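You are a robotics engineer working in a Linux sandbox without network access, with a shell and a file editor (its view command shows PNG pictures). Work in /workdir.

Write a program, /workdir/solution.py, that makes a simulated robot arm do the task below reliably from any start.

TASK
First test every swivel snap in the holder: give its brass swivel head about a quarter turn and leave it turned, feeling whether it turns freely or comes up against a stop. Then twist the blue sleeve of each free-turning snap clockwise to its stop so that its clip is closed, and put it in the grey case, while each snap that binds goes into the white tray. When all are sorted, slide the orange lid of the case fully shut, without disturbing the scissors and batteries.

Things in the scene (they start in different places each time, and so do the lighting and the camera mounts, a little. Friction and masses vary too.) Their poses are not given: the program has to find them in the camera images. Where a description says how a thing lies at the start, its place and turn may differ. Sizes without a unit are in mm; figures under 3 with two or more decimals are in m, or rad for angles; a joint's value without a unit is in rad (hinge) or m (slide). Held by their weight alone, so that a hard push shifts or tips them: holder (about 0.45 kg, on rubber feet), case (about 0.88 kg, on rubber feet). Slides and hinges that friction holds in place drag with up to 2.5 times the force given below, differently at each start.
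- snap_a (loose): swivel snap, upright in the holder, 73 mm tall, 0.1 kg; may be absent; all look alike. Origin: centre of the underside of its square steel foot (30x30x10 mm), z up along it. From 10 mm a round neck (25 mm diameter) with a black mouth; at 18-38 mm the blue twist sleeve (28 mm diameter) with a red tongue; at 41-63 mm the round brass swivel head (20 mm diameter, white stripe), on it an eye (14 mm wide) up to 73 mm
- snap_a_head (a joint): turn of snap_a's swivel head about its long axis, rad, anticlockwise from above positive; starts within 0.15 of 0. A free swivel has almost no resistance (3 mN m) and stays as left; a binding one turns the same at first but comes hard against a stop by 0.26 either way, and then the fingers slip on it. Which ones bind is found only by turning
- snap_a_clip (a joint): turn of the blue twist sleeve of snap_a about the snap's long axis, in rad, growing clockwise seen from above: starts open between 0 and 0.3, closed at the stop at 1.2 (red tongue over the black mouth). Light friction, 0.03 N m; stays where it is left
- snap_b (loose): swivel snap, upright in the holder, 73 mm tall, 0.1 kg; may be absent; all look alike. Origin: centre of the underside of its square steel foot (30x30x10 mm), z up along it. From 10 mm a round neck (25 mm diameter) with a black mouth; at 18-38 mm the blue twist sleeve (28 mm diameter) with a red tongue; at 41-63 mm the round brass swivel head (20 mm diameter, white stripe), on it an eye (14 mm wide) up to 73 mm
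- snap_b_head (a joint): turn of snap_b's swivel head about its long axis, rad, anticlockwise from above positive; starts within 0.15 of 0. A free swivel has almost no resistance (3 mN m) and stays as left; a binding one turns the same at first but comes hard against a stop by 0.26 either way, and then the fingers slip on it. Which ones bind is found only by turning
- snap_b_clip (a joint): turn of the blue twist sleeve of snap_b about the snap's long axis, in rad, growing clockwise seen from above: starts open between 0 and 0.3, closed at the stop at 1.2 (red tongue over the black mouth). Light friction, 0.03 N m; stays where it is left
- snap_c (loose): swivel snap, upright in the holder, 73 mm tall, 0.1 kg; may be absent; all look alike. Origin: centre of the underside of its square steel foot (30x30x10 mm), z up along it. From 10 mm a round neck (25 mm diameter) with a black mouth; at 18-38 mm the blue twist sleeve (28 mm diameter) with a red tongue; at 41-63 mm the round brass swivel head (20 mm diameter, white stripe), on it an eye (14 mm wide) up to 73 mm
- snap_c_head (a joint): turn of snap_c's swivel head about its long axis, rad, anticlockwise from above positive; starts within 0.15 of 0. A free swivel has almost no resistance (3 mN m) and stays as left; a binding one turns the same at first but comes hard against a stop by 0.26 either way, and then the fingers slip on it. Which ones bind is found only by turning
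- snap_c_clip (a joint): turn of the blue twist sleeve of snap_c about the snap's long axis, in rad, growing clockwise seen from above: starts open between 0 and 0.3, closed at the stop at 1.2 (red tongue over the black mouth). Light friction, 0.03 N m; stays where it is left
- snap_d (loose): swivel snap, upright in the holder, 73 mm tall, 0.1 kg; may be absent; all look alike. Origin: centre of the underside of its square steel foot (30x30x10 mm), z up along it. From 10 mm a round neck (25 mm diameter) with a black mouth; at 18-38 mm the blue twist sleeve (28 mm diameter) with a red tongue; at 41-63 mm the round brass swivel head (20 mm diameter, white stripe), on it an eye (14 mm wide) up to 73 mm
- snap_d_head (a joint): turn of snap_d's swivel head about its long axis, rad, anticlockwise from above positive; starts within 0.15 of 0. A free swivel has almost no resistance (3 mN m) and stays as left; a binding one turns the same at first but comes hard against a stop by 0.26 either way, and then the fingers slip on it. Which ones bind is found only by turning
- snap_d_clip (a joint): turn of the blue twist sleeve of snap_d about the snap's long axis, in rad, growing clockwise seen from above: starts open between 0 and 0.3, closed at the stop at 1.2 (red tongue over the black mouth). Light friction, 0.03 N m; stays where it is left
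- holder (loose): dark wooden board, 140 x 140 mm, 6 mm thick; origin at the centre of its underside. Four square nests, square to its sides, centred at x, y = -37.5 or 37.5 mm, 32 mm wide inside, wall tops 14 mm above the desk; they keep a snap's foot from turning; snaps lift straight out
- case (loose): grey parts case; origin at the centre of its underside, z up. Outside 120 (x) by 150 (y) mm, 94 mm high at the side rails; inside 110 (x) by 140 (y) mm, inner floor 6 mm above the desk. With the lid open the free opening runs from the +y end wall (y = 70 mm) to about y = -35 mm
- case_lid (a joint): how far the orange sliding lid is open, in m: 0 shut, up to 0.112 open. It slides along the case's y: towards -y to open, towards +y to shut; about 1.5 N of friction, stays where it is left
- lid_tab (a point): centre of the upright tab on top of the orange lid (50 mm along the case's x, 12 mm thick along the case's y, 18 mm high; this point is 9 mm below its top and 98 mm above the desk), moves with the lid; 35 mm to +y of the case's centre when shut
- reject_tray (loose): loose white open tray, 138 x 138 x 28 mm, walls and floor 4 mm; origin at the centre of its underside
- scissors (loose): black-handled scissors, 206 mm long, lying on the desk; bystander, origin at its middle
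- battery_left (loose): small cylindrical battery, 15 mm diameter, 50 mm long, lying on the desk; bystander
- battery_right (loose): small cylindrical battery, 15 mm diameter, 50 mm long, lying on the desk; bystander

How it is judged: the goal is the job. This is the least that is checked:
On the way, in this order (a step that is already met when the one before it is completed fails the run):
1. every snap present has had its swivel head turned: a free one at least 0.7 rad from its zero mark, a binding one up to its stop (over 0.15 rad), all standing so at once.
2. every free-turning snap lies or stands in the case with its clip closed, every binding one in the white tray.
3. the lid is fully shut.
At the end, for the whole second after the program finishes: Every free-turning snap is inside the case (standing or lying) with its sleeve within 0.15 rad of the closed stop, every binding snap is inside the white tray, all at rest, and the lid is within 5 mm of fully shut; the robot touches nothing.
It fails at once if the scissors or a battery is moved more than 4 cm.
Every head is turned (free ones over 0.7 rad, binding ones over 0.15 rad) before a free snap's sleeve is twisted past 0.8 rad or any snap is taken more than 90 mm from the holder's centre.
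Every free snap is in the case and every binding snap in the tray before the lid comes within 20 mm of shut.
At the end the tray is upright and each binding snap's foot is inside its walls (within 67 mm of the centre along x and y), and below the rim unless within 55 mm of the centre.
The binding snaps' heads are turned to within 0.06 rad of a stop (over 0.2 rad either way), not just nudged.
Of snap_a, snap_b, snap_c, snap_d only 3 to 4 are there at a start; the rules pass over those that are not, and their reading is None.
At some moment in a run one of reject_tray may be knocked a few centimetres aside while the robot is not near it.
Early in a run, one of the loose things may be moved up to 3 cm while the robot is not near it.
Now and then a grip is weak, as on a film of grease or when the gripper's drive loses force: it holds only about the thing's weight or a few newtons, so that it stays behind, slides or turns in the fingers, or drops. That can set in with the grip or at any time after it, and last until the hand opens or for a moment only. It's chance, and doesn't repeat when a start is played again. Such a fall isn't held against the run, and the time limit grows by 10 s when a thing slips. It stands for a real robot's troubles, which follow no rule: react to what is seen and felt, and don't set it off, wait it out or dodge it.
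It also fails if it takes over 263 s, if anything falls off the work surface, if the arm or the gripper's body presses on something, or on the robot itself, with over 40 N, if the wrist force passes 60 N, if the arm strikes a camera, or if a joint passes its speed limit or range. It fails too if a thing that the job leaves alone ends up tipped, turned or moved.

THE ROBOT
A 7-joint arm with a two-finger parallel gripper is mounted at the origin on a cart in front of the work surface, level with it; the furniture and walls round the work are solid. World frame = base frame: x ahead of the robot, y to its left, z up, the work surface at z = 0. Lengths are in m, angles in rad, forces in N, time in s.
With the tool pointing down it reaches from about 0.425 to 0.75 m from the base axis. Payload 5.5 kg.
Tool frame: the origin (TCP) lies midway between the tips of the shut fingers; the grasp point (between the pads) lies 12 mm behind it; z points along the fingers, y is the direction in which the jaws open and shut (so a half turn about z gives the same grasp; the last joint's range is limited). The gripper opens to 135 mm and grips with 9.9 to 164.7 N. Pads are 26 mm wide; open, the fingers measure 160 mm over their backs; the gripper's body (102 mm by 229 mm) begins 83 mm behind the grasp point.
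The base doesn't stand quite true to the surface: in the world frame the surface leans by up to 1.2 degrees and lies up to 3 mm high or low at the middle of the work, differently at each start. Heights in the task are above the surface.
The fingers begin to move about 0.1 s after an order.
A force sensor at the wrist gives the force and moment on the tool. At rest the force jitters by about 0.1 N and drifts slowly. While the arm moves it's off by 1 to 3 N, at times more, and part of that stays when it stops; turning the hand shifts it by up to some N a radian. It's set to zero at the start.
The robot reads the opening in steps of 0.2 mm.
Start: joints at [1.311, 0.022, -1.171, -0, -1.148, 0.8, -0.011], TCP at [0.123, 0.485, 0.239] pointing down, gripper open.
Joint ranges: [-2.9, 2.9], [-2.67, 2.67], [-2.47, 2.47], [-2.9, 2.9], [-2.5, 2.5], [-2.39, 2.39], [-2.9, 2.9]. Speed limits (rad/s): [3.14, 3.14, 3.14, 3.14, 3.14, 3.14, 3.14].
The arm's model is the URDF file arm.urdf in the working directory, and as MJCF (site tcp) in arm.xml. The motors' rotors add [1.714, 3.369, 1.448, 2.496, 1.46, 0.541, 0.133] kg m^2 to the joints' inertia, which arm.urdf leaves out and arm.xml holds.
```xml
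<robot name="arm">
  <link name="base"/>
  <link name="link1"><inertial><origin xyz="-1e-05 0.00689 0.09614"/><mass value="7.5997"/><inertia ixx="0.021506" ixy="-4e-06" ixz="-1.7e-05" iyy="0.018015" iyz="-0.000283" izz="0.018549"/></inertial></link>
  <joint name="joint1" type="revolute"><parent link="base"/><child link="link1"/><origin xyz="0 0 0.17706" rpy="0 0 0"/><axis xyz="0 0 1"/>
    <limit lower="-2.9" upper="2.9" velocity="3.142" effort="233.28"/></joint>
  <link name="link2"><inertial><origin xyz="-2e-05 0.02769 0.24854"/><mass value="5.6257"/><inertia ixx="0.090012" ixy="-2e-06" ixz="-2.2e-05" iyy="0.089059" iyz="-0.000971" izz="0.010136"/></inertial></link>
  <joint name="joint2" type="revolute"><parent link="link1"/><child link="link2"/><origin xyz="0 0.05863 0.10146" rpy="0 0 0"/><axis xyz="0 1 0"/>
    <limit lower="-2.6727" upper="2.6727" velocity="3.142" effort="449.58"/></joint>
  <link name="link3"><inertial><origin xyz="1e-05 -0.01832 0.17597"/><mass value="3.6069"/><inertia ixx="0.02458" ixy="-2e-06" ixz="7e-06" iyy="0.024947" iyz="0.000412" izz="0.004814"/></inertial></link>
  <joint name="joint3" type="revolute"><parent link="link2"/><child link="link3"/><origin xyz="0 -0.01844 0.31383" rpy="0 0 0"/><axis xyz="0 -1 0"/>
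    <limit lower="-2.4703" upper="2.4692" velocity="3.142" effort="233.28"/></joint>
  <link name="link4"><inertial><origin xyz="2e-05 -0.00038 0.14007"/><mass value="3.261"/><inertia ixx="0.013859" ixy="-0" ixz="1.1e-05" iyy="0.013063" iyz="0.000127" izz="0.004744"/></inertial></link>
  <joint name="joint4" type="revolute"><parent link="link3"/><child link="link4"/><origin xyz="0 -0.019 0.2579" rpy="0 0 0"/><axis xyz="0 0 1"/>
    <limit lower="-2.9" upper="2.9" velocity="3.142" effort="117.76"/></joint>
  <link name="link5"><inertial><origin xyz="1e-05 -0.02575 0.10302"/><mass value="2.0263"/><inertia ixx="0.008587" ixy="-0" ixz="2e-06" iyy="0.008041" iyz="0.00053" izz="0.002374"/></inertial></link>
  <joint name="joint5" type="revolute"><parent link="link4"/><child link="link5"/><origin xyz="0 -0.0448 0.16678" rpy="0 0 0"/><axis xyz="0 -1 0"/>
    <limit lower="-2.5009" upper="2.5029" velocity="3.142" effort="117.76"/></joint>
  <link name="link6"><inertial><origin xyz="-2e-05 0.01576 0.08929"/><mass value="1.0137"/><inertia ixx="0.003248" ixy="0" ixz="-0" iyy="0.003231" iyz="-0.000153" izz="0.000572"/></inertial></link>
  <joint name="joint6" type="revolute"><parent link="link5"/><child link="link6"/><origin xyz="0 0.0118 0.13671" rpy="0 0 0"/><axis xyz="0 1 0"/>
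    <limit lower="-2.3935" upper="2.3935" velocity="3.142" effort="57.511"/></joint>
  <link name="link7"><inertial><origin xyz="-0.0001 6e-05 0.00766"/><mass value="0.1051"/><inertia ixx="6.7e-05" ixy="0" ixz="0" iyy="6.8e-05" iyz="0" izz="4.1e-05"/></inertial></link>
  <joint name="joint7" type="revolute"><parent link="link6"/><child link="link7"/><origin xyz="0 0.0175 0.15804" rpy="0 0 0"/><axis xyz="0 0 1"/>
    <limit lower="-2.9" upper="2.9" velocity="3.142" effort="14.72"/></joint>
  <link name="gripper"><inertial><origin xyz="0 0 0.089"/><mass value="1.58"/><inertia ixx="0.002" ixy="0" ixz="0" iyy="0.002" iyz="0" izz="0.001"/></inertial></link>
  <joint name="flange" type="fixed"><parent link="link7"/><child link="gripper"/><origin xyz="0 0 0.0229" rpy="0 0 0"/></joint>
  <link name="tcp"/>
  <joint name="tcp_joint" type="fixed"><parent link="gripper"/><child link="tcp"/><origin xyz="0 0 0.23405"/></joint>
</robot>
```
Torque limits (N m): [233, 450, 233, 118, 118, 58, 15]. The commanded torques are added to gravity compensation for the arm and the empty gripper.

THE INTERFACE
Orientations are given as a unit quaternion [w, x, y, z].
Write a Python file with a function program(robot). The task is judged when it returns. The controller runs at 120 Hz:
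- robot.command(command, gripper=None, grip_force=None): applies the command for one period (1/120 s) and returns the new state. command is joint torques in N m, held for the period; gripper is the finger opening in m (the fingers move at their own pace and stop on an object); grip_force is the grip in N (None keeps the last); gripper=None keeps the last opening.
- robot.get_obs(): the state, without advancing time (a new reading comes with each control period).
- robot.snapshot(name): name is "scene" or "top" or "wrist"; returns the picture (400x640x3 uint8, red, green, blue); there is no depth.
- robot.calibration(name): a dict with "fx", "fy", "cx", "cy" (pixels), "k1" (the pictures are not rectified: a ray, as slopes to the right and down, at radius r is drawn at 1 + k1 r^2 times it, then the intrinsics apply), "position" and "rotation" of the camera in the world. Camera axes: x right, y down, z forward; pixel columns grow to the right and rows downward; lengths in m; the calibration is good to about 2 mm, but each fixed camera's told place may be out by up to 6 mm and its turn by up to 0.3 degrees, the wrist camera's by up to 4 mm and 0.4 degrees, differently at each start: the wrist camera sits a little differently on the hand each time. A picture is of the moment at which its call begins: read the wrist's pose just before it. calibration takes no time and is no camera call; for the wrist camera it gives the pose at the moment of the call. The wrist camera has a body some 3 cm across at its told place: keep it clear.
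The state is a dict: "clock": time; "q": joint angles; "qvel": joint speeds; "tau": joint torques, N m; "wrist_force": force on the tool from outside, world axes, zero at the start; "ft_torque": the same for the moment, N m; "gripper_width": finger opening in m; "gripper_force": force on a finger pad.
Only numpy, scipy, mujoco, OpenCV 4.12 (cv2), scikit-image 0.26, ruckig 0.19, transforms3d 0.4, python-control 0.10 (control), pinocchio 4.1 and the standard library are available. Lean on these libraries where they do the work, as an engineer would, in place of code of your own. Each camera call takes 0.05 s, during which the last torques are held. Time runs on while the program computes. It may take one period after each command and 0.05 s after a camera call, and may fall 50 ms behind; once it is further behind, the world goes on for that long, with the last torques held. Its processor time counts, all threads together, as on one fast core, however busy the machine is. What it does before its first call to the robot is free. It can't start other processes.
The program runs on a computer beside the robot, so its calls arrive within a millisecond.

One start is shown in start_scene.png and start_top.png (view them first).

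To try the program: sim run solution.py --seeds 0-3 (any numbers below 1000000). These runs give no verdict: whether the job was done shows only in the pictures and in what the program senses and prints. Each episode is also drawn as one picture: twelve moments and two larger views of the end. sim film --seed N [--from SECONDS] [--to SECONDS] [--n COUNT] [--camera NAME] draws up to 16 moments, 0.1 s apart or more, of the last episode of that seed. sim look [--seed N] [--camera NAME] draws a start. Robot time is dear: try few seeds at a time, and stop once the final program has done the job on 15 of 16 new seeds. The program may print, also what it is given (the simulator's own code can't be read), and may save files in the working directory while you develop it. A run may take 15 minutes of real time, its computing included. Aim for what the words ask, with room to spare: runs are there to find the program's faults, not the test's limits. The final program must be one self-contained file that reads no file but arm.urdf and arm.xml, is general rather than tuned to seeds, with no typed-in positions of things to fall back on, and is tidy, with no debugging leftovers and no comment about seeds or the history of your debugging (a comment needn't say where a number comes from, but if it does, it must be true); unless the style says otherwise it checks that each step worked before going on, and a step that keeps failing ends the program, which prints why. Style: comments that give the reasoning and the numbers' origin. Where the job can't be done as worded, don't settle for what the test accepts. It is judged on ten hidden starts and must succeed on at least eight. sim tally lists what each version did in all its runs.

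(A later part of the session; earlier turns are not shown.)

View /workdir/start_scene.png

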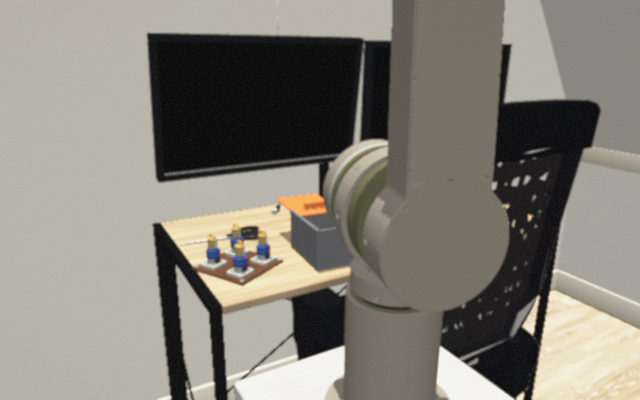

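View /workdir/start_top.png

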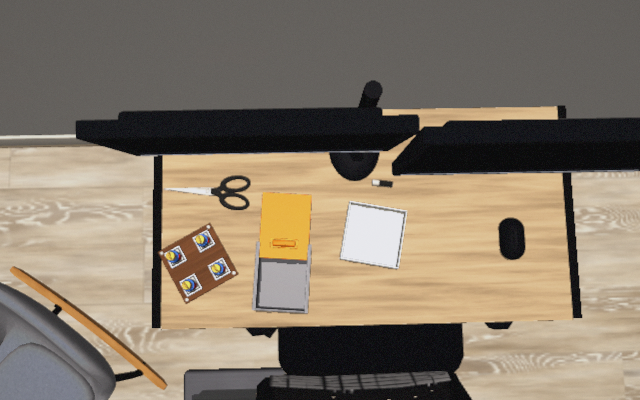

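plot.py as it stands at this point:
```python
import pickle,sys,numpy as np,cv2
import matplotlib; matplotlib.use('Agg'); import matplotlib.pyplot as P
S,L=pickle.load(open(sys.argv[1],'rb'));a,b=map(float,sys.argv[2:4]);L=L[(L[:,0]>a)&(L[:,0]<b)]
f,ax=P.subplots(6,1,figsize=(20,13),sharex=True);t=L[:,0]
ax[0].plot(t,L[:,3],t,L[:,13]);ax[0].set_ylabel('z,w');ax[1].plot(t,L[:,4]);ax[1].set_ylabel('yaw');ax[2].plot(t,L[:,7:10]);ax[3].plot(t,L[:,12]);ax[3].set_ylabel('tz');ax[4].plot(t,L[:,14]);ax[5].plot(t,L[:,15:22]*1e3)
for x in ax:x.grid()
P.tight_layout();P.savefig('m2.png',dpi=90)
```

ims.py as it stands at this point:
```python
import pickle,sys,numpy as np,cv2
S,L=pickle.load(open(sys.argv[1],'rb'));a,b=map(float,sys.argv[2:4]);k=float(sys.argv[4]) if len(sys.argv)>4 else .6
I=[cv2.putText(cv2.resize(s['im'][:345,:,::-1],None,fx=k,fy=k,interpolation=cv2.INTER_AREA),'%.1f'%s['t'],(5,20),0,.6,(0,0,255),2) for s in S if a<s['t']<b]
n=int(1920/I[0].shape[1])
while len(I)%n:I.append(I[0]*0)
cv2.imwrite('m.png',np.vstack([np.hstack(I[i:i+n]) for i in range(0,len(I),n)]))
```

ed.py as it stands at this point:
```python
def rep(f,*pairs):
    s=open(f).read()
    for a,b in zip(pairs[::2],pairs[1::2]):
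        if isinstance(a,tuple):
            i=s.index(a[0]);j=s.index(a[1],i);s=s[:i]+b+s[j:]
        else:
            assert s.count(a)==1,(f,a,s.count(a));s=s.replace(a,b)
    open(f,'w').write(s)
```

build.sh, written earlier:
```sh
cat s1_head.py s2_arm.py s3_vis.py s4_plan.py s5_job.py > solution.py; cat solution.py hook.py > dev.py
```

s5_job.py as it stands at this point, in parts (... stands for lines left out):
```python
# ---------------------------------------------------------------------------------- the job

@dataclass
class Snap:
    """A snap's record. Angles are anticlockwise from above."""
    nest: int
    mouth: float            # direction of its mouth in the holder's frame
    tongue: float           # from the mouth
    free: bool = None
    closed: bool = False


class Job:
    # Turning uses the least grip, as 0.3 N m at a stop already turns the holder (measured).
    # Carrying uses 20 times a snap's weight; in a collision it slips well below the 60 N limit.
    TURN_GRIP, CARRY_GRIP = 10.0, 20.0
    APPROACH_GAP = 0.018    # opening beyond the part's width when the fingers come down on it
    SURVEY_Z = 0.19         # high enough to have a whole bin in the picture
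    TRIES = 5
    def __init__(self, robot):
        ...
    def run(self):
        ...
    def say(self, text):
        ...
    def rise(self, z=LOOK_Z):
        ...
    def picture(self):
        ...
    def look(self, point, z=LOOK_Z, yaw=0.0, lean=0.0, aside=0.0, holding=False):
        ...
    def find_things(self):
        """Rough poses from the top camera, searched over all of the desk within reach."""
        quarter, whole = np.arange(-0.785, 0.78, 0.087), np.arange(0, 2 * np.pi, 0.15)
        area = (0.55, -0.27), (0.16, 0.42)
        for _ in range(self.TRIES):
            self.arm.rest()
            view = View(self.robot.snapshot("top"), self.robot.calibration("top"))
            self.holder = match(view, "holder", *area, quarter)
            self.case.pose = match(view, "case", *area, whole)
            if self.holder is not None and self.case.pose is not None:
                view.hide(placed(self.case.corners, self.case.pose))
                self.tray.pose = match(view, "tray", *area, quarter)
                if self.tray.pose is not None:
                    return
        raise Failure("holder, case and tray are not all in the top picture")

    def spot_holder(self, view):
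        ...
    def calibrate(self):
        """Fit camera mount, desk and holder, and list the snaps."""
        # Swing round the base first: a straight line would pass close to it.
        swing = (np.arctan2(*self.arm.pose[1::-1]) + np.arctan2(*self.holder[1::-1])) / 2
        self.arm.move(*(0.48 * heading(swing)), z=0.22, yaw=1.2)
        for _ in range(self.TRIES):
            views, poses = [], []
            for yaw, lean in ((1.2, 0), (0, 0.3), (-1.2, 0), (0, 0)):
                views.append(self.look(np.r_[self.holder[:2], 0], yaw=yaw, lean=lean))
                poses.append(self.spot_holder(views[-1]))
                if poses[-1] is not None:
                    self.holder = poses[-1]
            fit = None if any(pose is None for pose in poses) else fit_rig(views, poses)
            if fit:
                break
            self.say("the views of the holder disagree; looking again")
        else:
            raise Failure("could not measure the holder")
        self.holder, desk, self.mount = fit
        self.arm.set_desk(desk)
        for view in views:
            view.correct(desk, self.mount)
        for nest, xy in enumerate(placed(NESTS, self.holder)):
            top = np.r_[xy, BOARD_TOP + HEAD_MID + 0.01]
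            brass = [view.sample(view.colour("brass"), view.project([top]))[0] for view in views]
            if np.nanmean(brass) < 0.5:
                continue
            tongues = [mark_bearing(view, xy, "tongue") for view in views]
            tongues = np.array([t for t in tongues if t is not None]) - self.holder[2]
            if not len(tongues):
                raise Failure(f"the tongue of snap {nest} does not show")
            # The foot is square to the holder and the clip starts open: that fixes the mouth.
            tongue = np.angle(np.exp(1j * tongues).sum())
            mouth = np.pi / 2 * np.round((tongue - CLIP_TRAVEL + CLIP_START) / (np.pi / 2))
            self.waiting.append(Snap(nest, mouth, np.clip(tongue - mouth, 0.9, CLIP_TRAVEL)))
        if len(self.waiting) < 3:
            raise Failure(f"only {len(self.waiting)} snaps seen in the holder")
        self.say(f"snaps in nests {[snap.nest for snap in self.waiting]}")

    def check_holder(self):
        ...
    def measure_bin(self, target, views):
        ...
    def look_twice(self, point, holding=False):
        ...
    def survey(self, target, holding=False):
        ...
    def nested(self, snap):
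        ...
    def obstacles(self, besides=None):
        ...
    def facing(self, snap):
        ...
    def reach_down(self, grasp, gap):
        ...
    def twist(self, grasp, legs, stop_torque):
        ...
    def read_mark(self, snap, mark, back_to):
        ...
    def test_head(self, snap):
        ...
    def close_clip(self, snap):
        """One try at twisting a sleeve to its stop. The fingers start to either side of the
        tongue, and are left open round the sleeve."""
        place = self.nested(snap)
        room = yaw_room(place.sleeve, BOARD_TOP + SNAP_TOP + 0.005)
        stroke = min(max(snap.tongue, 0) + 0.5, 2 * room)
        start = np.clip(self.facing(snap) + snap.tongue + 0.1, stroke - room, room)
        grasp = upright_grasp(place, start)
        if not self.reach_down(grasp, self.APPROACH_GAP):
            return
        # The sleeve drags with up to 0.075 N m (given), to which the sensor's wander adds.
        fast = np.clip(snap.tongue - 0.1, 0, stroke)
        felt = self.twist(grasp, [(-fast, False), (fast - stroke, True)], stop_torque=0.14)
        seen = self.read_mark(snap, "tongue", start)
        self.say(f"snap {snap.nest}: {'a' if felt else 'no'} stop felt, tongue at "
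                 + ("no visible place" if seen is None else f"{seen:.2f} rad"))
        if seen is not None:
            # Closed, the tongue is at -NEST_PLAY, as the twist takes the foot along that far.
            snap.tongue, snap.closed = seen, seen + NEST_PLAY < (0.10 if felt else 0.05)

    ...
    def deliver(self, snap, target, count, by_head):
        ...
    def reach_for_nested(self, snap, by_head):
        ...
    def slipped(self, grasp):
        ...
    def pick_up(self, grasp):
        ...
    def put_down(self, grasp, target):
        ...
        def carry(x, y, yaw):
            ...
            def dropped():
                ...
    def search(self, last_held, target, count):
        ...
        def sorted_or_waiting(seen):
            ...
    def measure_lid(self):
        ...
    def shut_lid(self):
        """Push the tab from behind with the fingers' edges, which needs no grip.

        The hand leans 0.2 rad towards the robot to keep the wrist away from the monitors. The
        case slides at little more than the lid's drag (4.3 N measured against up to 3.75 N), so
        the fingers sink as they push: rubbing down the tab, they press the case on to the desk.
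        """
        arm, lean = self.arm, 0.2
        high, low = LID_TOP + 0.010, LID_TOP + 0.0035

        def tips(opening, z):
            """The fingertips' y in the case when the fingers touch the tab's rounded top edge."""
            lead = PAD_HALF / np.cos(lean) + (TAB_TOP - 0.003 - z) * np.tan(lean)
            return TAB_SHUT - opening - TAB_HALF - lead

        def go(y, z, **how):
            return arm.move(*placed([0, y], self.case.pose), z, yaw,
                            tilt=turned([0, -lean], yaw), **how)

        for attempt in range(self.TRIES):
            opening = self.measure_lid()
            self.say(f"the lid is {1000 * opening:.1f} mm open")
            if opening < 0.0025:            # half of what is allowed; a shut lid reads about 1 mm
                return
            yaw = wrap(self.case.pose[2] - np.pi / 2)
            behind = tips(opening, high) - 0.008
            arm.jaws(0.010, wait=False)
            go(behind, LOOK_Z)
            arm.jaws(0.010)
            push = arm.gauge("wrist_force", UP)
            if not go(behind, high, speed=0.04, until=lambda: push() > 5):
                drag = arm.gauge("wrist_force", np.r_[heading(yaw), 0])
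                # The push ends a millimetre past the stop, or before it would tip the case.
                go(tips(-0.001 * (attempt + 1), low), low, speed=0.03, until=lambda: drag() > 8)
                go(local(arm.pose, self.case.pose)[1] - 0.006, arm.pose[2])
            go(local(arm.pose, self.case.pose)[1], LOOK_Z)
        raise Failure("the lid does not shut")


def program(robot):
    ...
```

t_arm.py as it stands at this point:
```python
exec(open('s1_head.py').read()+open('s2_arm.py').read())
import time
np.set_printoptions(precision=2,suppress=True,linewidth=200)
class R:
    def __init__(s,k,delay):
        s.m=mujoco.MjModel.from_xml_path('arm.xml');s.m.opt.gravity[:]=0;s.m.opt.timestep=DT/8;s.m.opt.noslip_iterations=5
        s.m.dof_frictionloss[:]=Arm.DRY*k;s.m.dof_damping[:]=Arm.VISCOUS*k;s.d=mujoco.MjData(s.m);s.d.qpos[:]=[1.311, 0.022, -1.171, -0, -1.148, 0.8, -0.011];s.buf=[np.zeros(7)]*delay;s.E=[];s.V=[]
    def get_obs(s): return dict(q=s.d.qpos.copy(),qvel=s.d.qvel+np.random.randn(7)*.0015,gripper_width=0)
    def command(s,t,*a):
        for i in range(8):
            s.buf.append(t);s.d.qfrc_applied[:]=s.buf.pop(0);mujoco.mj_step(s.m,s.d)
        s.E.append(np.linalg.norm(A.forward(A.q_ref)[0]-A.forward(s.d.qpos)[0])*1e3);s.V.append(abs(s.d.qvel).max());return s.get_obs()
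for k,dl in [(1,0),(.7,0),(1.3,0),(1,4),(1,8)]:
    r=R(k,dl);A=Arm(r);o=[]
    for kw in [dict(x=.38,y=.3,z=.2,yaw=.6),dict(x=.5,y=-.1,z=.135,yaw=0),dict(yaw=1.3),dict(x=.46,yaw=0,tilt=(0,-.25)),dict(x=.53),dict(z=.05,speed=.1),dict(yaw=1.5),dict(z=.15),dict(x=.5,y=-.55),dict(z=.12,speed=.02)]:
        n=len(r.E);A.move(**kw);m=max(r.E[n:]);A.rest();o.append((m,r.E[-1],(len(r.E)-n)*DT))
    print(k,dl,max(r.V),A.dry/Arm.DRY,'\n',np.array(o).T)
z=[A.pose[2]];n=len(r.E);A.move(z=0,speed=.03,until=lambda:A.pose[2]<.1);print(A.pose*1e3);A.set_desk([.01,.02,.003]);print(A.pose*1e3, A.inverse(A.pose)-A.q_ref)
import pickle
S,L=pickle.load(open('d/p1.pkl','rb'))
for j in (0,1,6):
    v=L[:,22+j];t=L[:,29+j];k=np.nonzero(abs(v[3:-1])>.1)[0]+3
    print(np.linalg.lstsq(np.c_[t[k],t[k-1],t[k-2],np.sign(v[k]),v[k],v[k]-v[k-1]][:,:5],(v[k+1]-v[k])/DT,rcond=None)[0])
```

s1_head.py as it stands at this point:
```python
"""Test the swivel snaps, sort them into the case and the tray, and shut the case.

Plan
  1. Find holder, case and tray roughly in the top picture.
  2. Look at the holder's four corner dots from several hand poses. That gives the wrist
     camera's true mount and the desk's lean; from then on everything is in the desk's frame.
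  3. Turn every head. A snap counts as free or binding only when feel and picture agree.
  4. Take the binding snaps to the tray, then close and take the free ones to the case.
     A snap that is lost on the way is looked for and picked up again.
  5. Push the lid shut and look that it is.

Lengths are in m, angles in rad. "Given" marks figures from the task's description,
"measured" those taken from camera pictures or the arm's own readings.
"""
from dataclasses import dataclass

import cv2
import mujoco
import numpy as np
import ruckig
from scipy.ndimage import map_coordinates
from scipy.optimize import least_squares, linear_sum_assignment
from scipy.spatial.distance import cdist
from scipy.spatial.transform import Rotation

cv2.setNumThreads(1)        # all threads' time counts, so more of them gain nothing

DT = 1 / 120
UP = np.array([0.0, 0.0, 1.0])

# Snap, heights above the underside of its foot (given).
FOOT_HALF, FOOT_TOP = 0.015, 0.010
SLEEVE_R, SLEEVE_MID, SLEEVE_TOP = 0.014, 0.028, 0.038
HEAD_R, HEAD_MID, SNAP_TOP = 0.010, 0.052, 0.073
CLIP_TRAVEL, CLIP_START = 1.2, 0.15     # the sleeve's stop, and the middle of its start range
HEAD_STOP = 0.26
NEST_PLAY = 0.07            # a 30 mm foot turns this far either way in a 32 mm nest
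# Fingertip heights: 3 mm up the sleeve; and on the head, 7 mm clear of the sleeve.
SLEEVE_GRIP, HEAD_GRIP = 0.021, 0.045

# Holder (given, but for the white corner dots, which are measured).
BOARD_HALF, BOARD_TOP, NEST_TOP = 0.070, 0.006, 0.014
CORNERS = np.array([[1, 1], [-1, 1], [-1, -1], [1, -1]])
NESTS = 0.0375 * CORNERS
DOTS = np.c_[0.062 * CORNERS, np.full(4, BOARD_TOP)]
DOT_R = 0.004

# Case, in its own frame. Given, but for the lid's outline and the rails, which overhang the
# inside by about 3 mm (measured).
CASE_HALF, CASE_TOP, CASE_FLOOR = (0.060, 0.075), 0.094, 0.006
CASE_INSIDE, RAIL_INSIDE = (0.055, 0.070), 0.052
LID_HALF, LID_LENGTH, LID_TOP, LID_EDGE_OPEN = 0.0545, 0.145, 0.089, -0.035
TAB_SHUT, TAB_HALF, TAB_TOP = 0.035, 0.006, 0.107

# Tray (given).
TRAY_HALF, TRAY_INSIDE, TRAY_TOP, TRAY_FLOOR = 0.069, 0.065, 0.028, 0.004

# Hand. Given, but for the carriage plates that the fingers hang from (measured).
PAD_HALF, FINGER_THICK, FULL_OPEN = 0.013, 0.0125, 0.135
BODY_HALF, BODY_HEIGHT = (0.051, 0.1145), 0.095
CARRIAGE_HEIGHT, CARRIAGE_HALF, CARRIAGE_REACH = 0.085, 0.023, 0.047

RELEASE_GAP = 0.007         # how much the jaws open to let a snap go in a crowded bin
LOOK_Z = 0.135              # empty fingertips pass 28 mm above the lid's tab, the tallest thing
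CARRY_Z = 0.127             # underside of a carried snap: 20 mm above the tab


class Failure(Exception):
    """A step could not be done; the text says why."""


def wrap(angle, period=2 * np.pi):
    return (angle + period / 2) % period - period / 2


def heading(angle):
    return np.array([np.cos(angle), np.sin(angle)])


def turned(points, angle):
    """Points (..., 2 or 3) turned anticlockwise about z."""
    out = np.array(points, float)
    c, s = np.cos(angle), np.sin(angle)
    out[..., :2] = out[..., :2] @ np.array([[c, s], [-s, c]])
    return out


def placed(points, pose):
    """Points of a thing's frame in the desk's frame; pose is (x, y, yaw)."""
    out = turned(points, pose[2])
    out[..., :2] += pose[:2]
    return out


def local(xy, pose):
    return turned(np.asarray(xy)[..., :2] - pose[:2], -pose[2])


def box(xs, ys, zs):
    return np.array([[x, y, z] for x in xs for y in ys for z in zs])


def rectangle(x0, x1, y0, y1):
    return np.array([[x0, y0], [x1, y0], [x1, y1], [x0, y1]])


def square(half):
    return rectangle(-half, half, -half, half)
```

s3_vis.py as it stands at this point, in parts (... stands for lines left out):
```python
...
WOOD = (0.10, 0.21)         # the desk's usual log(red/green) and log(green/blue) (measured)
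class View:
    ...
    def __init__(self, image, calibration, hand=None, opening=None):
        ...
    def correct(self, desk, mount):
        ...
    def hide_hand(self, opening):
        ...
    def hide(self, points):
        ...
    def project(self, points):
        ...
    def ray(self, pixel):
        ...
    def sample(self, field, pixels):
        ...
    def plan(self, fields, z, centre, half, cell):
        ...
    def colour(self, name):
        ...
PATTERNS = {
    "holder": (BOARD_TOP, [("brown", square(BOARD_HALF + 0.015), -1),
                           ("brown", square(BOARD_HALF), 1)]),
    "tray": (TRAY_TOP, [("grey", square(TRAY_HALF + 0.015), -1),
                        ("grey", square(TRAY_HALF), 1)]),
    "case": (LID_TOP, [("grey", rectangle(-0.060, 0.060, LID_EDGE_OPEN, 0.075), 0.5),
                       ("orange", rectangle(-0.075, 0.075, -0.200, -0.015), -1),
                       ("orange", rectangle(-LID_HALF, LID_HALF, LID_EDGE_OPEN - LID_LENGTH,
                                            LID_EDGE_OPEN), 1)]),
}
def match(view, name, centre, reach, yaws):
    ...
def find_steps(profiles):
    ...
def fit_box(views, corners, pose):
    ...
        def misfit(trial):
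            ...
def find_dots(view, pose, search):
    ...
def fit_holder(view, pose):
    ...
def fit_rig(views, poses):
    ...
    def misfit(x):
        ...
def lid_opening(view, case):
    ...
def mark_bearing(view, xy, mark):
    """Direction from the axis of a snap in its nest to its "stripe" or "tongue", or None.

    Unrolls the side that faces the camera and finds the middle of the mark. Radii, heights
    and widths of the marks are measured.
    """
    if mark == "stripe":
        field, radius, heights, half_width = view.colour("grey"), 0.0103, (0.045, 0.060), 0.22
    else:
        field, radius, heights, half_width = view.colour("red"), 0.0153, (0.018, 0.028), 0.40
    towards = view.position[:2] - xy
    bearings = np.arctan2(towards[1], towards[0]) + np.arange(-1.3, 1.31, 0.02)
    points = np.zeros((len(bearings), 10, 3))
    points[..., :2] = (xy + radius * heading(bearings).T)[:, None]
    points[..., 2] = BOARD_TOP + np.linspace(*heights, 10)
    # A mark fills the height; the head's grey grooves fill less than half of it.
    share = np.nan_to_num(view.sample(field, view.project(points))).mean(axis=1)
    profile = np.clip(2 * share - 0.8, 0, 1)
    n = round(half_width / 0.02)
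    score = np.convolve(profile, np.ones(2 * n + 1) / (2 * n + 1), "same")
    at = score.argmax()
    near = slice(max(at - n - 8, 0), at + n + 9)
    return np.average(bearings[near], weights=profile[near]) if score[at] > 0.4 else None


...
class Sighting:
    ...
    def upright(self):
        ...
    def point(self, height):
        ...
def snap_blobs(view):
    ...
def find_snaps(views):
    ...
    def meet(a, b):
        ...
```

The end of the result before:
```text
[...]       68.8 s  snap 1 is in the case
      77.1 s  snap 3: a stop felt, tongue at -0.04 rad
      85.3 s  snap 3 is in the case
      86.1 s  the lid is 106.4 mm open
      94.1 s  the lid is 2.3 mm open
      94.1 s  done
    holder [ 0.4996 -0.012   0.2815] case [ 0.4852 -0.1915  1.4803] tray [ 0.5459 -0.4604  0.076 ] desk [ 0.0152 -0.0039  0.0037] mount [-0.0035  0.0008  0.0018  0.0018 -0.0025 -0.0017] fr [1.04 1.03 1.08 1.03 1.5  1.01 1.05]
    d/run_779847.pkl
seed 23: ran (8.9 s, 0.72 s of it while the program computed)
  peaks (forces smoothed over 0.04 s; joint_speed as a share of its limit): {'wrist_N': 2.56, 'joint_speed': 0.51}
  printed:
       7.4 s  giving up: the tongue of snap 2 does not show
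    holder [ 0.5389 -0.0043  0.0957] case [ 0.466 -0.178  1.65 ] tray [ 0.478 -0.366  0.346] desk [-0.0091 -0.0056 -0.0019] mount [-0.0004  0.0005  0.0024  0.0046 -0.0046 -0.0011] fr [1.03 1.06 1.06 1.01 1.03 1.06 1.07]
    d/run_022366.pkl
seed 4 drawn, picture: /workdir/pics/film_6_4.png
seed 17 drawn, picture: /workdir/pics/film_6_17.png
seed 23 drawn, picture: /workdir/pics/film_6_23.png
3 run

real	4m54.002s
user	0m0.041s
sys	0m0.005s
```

```bash
cd /workdir; python3 plot.py d/run_779847.pkl 8 106; python3 ims.py d/run_512941.pkl 1 200 .75; cp m.png a.png; python3 ims.py d/run_022366.pkl 1 200 .75; cp m.png b.png;python3 ims.py d/run_779847.pkl 85 200 1.5; python3 -c "
import cv2,numpy as np
cv2.imwrite('m.png',np.vstack([cv2.imread(f) for f in ('a.png','b.png','m.png')]))
import pickle
S,L=pickle.load(open('d/run_779847.pkl','rb'))
for s in S[5:]:print(round(s['t'],1),s['holder'].round(4),s['case'].round(4),s['tray'].round(4))"
```

View /workdir/m.png

View /workdir/m2.png

```text
8.1 [ 0.4997 -0.012   0.2847] [ 0.486 -0.19   1.5  ] [ 0.57  -0.418  0.085]
12.9 [ 0.4996 -0.012   0.2849] [ 0.486 -0.19   1.5  ] [ 0.57  -0.418  0.085]
14.3 [ 0.4996 -0.012   0.2849] [ 0.486 -0.19   1.5  ] [ 0.57  -0.418  0.085]
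21.1 [ 0.4996 -0.012   0.2848] [ 0.486 -0.19   1.5  ] [ 0.57  -0.418  0.085]
23.3 [ 0.4996 -0.012   0.2848] [ 0.486 -0.19   1.5  ] [ 0.57  -0.418  0.085]
30.0 [ 0.4996 -0.012   0.2848] [ 0.486 -0.19   1.5  ] [ 0.57  -0.418  0.085]
32.2 [ 0.4996 -0.012   0.2848] [ 0.486 -0.19   1.5  ] [ 0.57  -0.418  0.085]
33.1 [ 0.4996 -0.012   0.2848] [ 0.486 -0.19   1.5  ] [ 0.57  -0.418  0.085]
33.9 [ 0.4996 -0.012   0.2848] [ 0.486 -0.19   1.5  ] [ 0.5458 -0.4601  0.0754]
34.9 [ 0.4996 -0.012   0.2848] [ 0.486 -0.19   1.5  ] [ 0.5458 -0.4601  0.0754]
36.9 [ 0.4996 -0.012   0.2848] [ 0.486 -0.19   1.5  ] [ 0.5459 -0.4604  0.0757]
43.7 [ 0.4996 -0.012   0.2847] [ 0.486 -0.19   1.5  ] [ 0.5459 -0.4604  0.0757]
49.2 [ 0.4996 -0.012   0.2847] [ 0.486 -0.19   1.5  ] [ 0.5459 -0.4604  0.0757]
50.1 [ 0.4996 -0.012   0.2847] [ 0.486 -0.19   1.5  ] [ 0.5459 -0.4604  0.0757]
51.6 [ 0.4996 -0.012   0.2847] [ 0.486 -0.19   1.5  ] [ 0.5459 -0.4604  0.076 ]
52.5 [ 0.4996 -0.012   0.2847] [ 0.486 -0.19   1.5  ] [ 0.5459 -0.4604  0.076 ]
53.6 [ 0.4996 -0.012   0.2847] [ 0.487  -0.1916  1.4801] [ 0.5459 -0.4604  0.076 ]
60.3 [ 0.4996 -0.012   0.2849] [ 0.487  -0.1916  1.4801] [ 0.5459 -0.4604  0.076 ]
67.7 [ 0.4996 -0.012   0.2849] [ 0.487  -0.1916  1.4801] [ 0.5459 -0.4604  0.076 ]
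68.6 [ 0.4996 -0.012   0.2849] [ 0.487  -0.1916  1.4801] [ 0.5459 -0.4604  0.076 ]
69.7 [ 0.4996 -0.012   0.2849] [ 0.487  -0.1916  1.4802] [ 0.5459 -0.4604  0.076 ]
76.9 [ 0.4996 -0.012   0.2815] [ 0.487  -0.1916  1.4802] [ 0.5459 -0.4604  0.076 ]
84.2 [ 0.4996 -0.012   0.2815] [ 0.487  -0.1916  1.4802] [ 0.5459 -0.4604  0.076 ]
85.1 [ 0.4996 -0.012   0.2815] [ 0.487  -0.1916  1.4802] [ 0.5459 -0.4604  0.076 ]
86.0 [ 0.4996 -0.012   0.2815] [ 0.487  -0.1916  1.48  ] [ 0.5459 -0.4604  0.076 ]
93.9 [ 0.4996 -0.012   0.2815] [ 0.487  -0.1915  1.4811] [ 0.5459 -0.4604  0.076 ]
```

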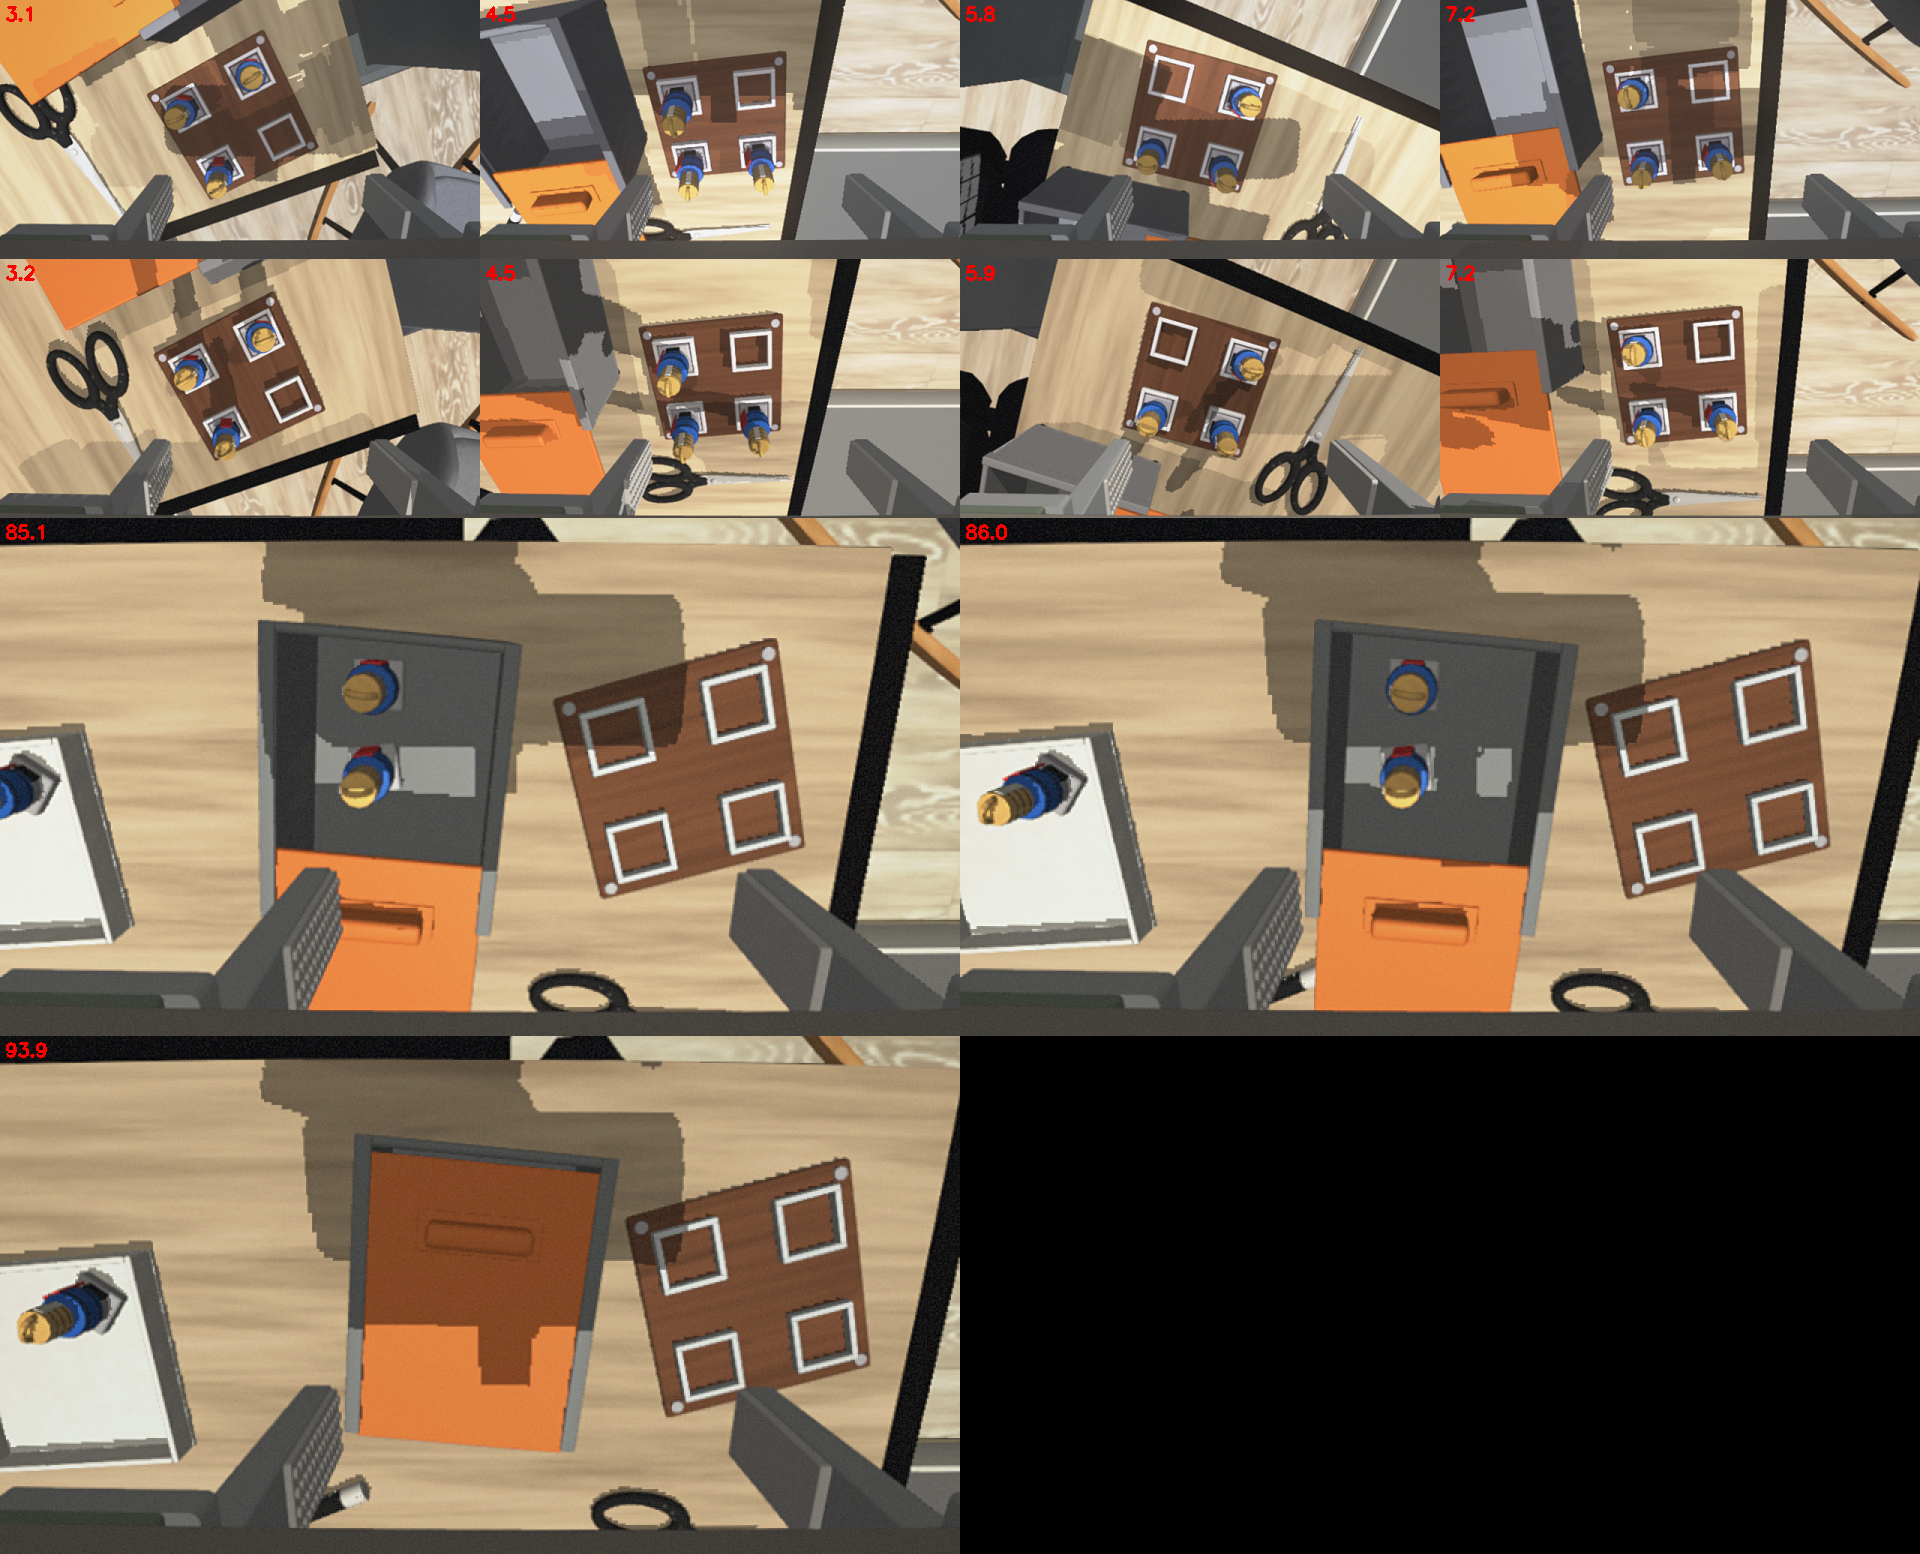

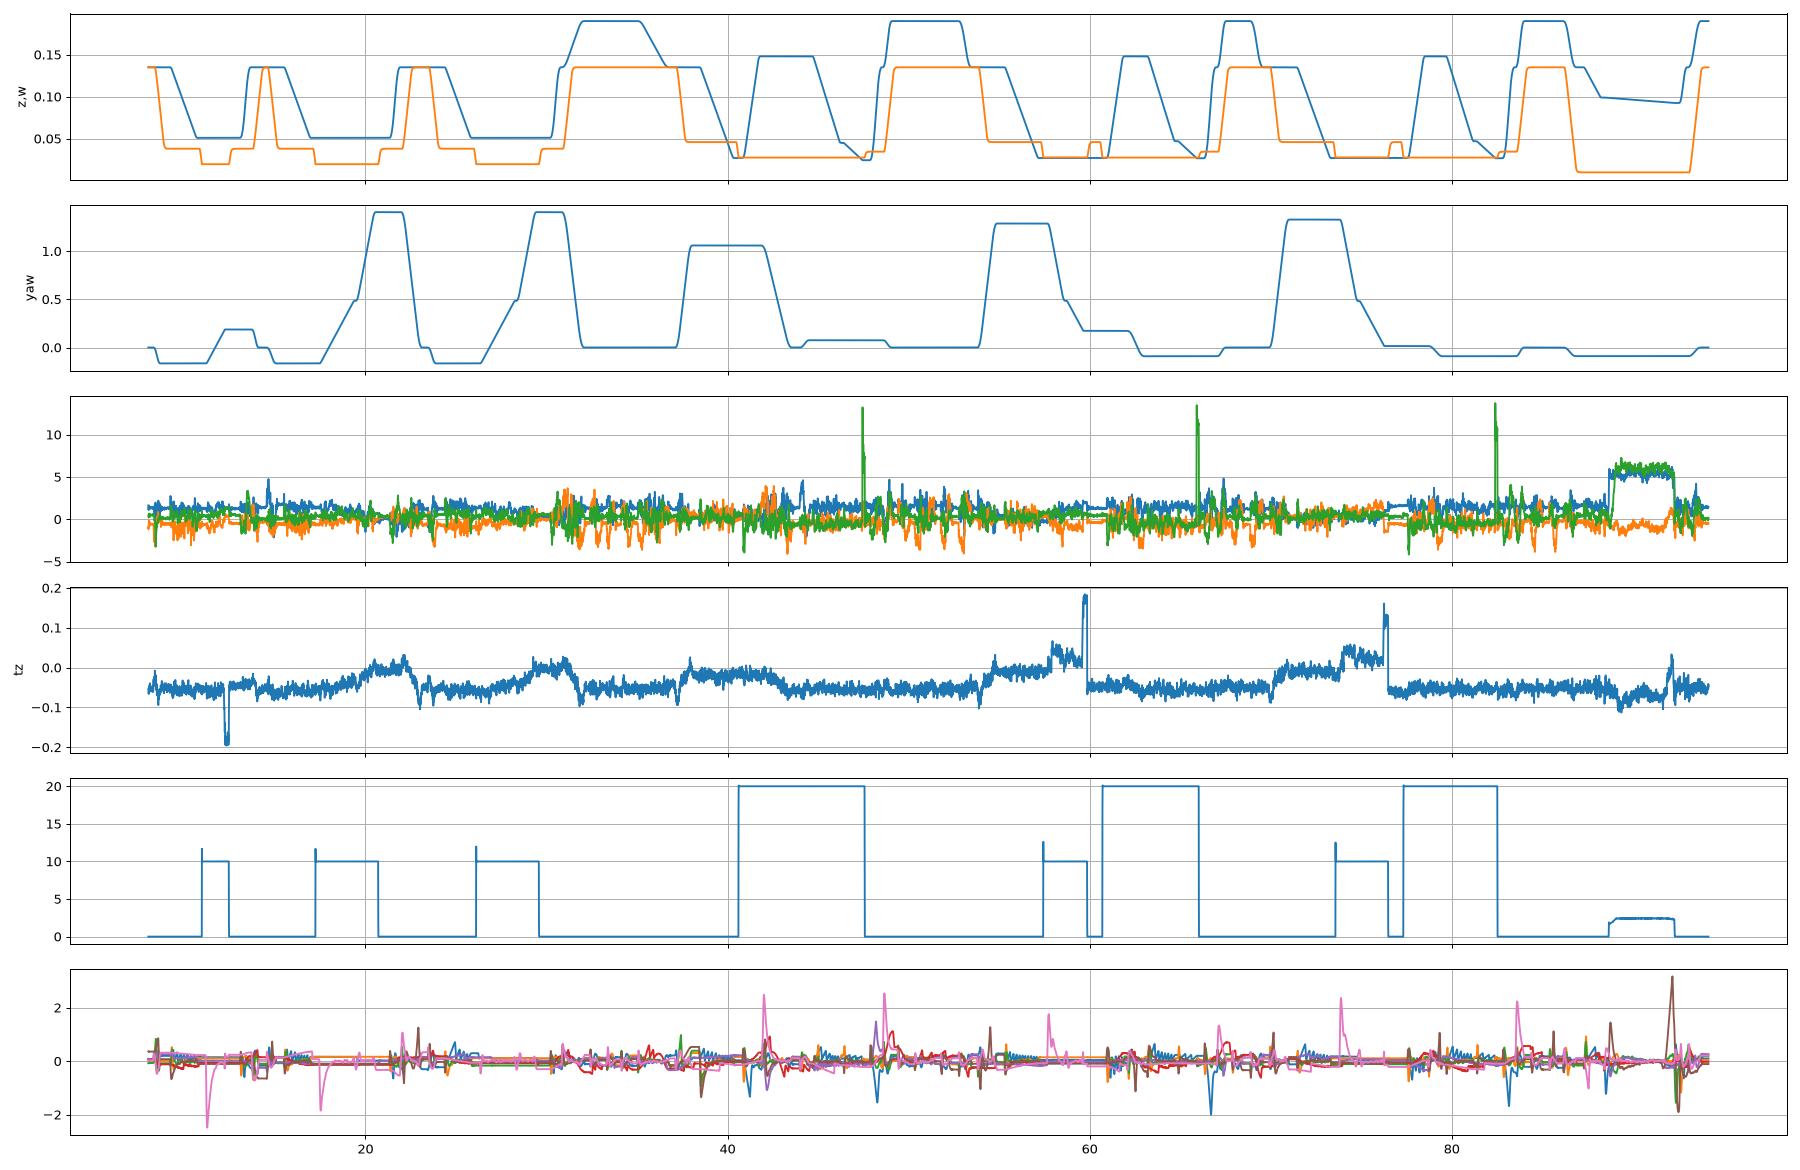

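```bash
cd /workdir; python3 - <<'E'
from ed import rep
rep('s5_job.py',
("            tongues = [mark_bearing","        if len(self.waiting) < 3"),'''            # Head and clip start within 0.15 rad of known angles to the mouth, and the foot is
            # square to the holder, so either mark tells which way the mouth faces.
            votes = [np.exp(1j * (bearing - offset - self.holder[2]))
                     for mark, offset in (("stripe", 0), ("tongue", TONGUE_START)) for view in views
                     if (bearing := mark_bearing(view, xy, mark)) is not None]
            if not votes:
                raise Failure(f"neither stripe nor tongue of snap {nest} shows")
            self.waiting.append(Snap(nest, np.pi / 2 * round(np.angle(sum(votes)) / (np.pi / 2))))
''',
"    tongue: float           # from the mouth\n","    tongue: float = TONGUE_START\n",
"np.clip(snap.tongue - 0.1, 0, stroke)","np.clip(snap.tongue - 0.15, 0, stroke)",
"if opening < 0.0025:            # half of what is allowed; a shut lid reads about 1 mm","if opening < 0.002:             # a shut lid reads about 1 mm (measured)",
"""# The push ends a millimetre past the stop, or before it would tip the case.
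                go(tips(-0.001 * (attempt + 1), low), low, speed=0.03, until=lambda: drag() > 8)""",
"""# The push ends 3 mm past the stop, as arm and case give a little, or on force.
                go(tips(-0.003, low), low, speed=0.03, until=lambda: drag() > 6.5)""",
"for attempt in range(self.TRIES):","for _ in range(self.TRIES):")
rep('s1_head.py',"CLIP_TRAVEL, CLIP_START = 1.2, 0.15     # the sleeve's stop, and the middle of its start range","TONGUE_START = 1.05         # anticlockwise from the mouth: 1.2 to the stop, less 0 to 0.3")
rep('s3_vis.py',"    bearings = np.arctan2(towards[1]","    if np.linalg.norm(towards) < 0.25 * view.position[2]:\n        return None                         # from nearly overhead the side does not show\n    bearings = np.arctan2(towards[1]")
E
sh build.sh; cat > drop.py <<'E'

# ---- dev: forced drops.  PLAN maps the n-th put_down to the y at which the fingers let go
_pd=Job.put_down
_n=[0]
def _put(self,grasp,target):
    _n[0]+=1;rule=PLAN.get(_n[0]);a=self.arm;send=a.send
    y0=a.pose[1];y1=target.middle[1];st=[0]
    def s(t):
        if rule is not None and st[0]==0 and abs(a.pose[1]-y0)>rule*abs(y1-y0): st[0]=1;print('   FORCED DROP',a.obs['clock'],a.pose[:3])
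        if 0<st[0]<22: st[0]+=1;a.opening=grasp.width+.01 if st[0]<22 else 0
        send(t)
    a.send=s
    try: return _pd(self,grasp,target)
    finally: del a.send
Job.put_down=_put
_pg=plan_grasp
def plan_grasp(s,o):
    g=_pg(s,o);print('   stray',s,g.tips,g.yaw,g.width);return g
E
(cat dev.py drop.py; echo 'PLAN={1:.3,3:.15}') > dv1.py; time sim run dv1.py --seeds 4,23,25
```

```text
seed 4: ran (44.64 s, 0.5 s of it while the program computed)
  peaks (forces smoothed over 0.04 s; joint_speed as a share of its limit): {'wrist_N': 3.49, 'joint_speed': 0.51}
  printed:
       7.1 s  snaps in nests [0, 2, 3]
      12.4 s  snap 0: a stop felt, stripe at 0.30 rad
      18.3 s  snap 2: a stop felt, stripe at 0.28 rad
      26.5 s  snap 3: no stop felt, stripe at 1.41 rad
       FORCED DROP 36.725 [ 0.5541 -0.0753  0.148 ]
      37.5 s  the snap is sliding in the fingers
      43.2 s  snap 0 is astray
      43.2 s  giving up: a dropped snap lies out of the hand's reach
    holder [0.5013 0.013  0.114 ] case [ 0.466 -0.146  1.65 ] tray [ 0.5861 -0.3763 -0.3642] desk [-0.0062  0.01    0.0097] mount [-0.0013  0.0004 -0.0038  0.0019 -0.0006 -0.0006] fr [1.08 1.11 1.06 1.02 1.06 1.04 1.05]
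    d/run_512941.pkl
seed 23: ran (127.73 s, 1.56 s of it while the program computed)
  peaks (forces smoothed over 0.04 s; joint_speed as a share of its limit): {'wrist_N': 11.14, 'joint_speed': 0.59}
  printed:
       7.5 s  snaps in nests [0, 2, 3]
      15.1 s  snap 0: no stop felt, stripe at 1.70 rad
      22.1 s  snap 2: a stop felt, stripe at 0.31 rad
      30.3 s  snap 3: no stop felt, stripe at 1.61 rad
       FORCED DROP 40.2833 [ 0.5056 -0.143   0.148 ]
      41.0 s  the snap is sliding in the fingers
      44.9 s  snap 2 is astray
       stray Sighting(sleeve=array([ 0.4577, -0.1554,  0.02  ]), axis=array([-0.932 ,  0.3615,  0.0244])) [ 0.4577 -0.1554  0.012 ] -0.3699968307677377 0.028
      50.9 s  looking at the tray again
      64.0 s  snap 2 is in the tray
      74.1 s  snap 0: a stop felt, tongue at -0.06 rad
       FORCED DROP 75.9667 [0.5498 0.0032 0.148 ]
      76.7 s  the snap is sliding in the fingers
      89.5 s  snap 0 is astray
       stray Sighting(sleeve=array([ 0.486 , -0.0939,  0.0329]), axis=array([0., 0., 1.])) [ 0.486  -0.0939  0.0259] -1.5 0.028
     101.4 s  snap 0 is in the case
     109.3 s  snap 3: a stop felt, tongue at -0.06 rad
     117.5 s  snap 3 is in the case
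     118.3 s  the lid is 109.4 mm open
     126.3 s  the lid is 0.8 mm open
     126.3 s  done
    holder [ 0.5389 -0.0044  0.0883] case [ 0.459  -0.1713  1.603 ] tray [ 0.4186 -0.3655  0.3839] desk [-0.0091 -0.0057 -0.0019] mount [-0.0003  0.0004  0.0024  0.0045 -0.0043 -0.0011] fr [1.04 1.01 1.08 1.04 1.42 1.01 1.05]
    d/run_022366.pkl
seed 25: ran (73.96 s, 0.75 s of it while the program computed)
  peaks (forces smoothed over 0.04 s; joint_speed as a share of its limit): {'wrist_N': 3.28, 'joint_speed': 0.58}
  printed:
       7.7 s  snaps in nests [0, 1, 2, 3]
      15.4 s  snap 0: no stop felt, stripe at 1.72 rad
      22.1 s  snap 1: a stop felt, stripe at 0.32 rad
      30.3 s  snap 2: no stop felt, stripe at 1.70 rad
      37.0 s  snap 3: a stop felt, stripe at 0.34 rad
       FORCED DROP 46.9417 [ 0.4409 -0.2199  0.148 ]
      47.7 s  the snap is sliding in the fingers
      72.5 s  giving up: a dropped snap is nowhere to be seen
    holder [ 0.4579 -0.1421  0.0017] case [ 0.494 -0.342  1.5  ] tray [ 0.4538 -0.4803  0.0429] desk [-0.0066  0.0131  0.0092] mount [ 0.0011  0.0022 -0.0005 -0.001   0.0029  0.0013] fr [1.07 1.1  1.06 1.03 1.06 1.05 1.05]
    d/run_022692.pkl
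seed 4 drawn, picture: /workdir/pics/film_9_4.png
seed 23 drawn, picture: /workdir/pics/film_9_23.png
seed 25 drawn, picture: /workdir/pics/film_9_25.png
3 run

real	7m8.651s
user	0m0.034s
sys	0m0.016s
```

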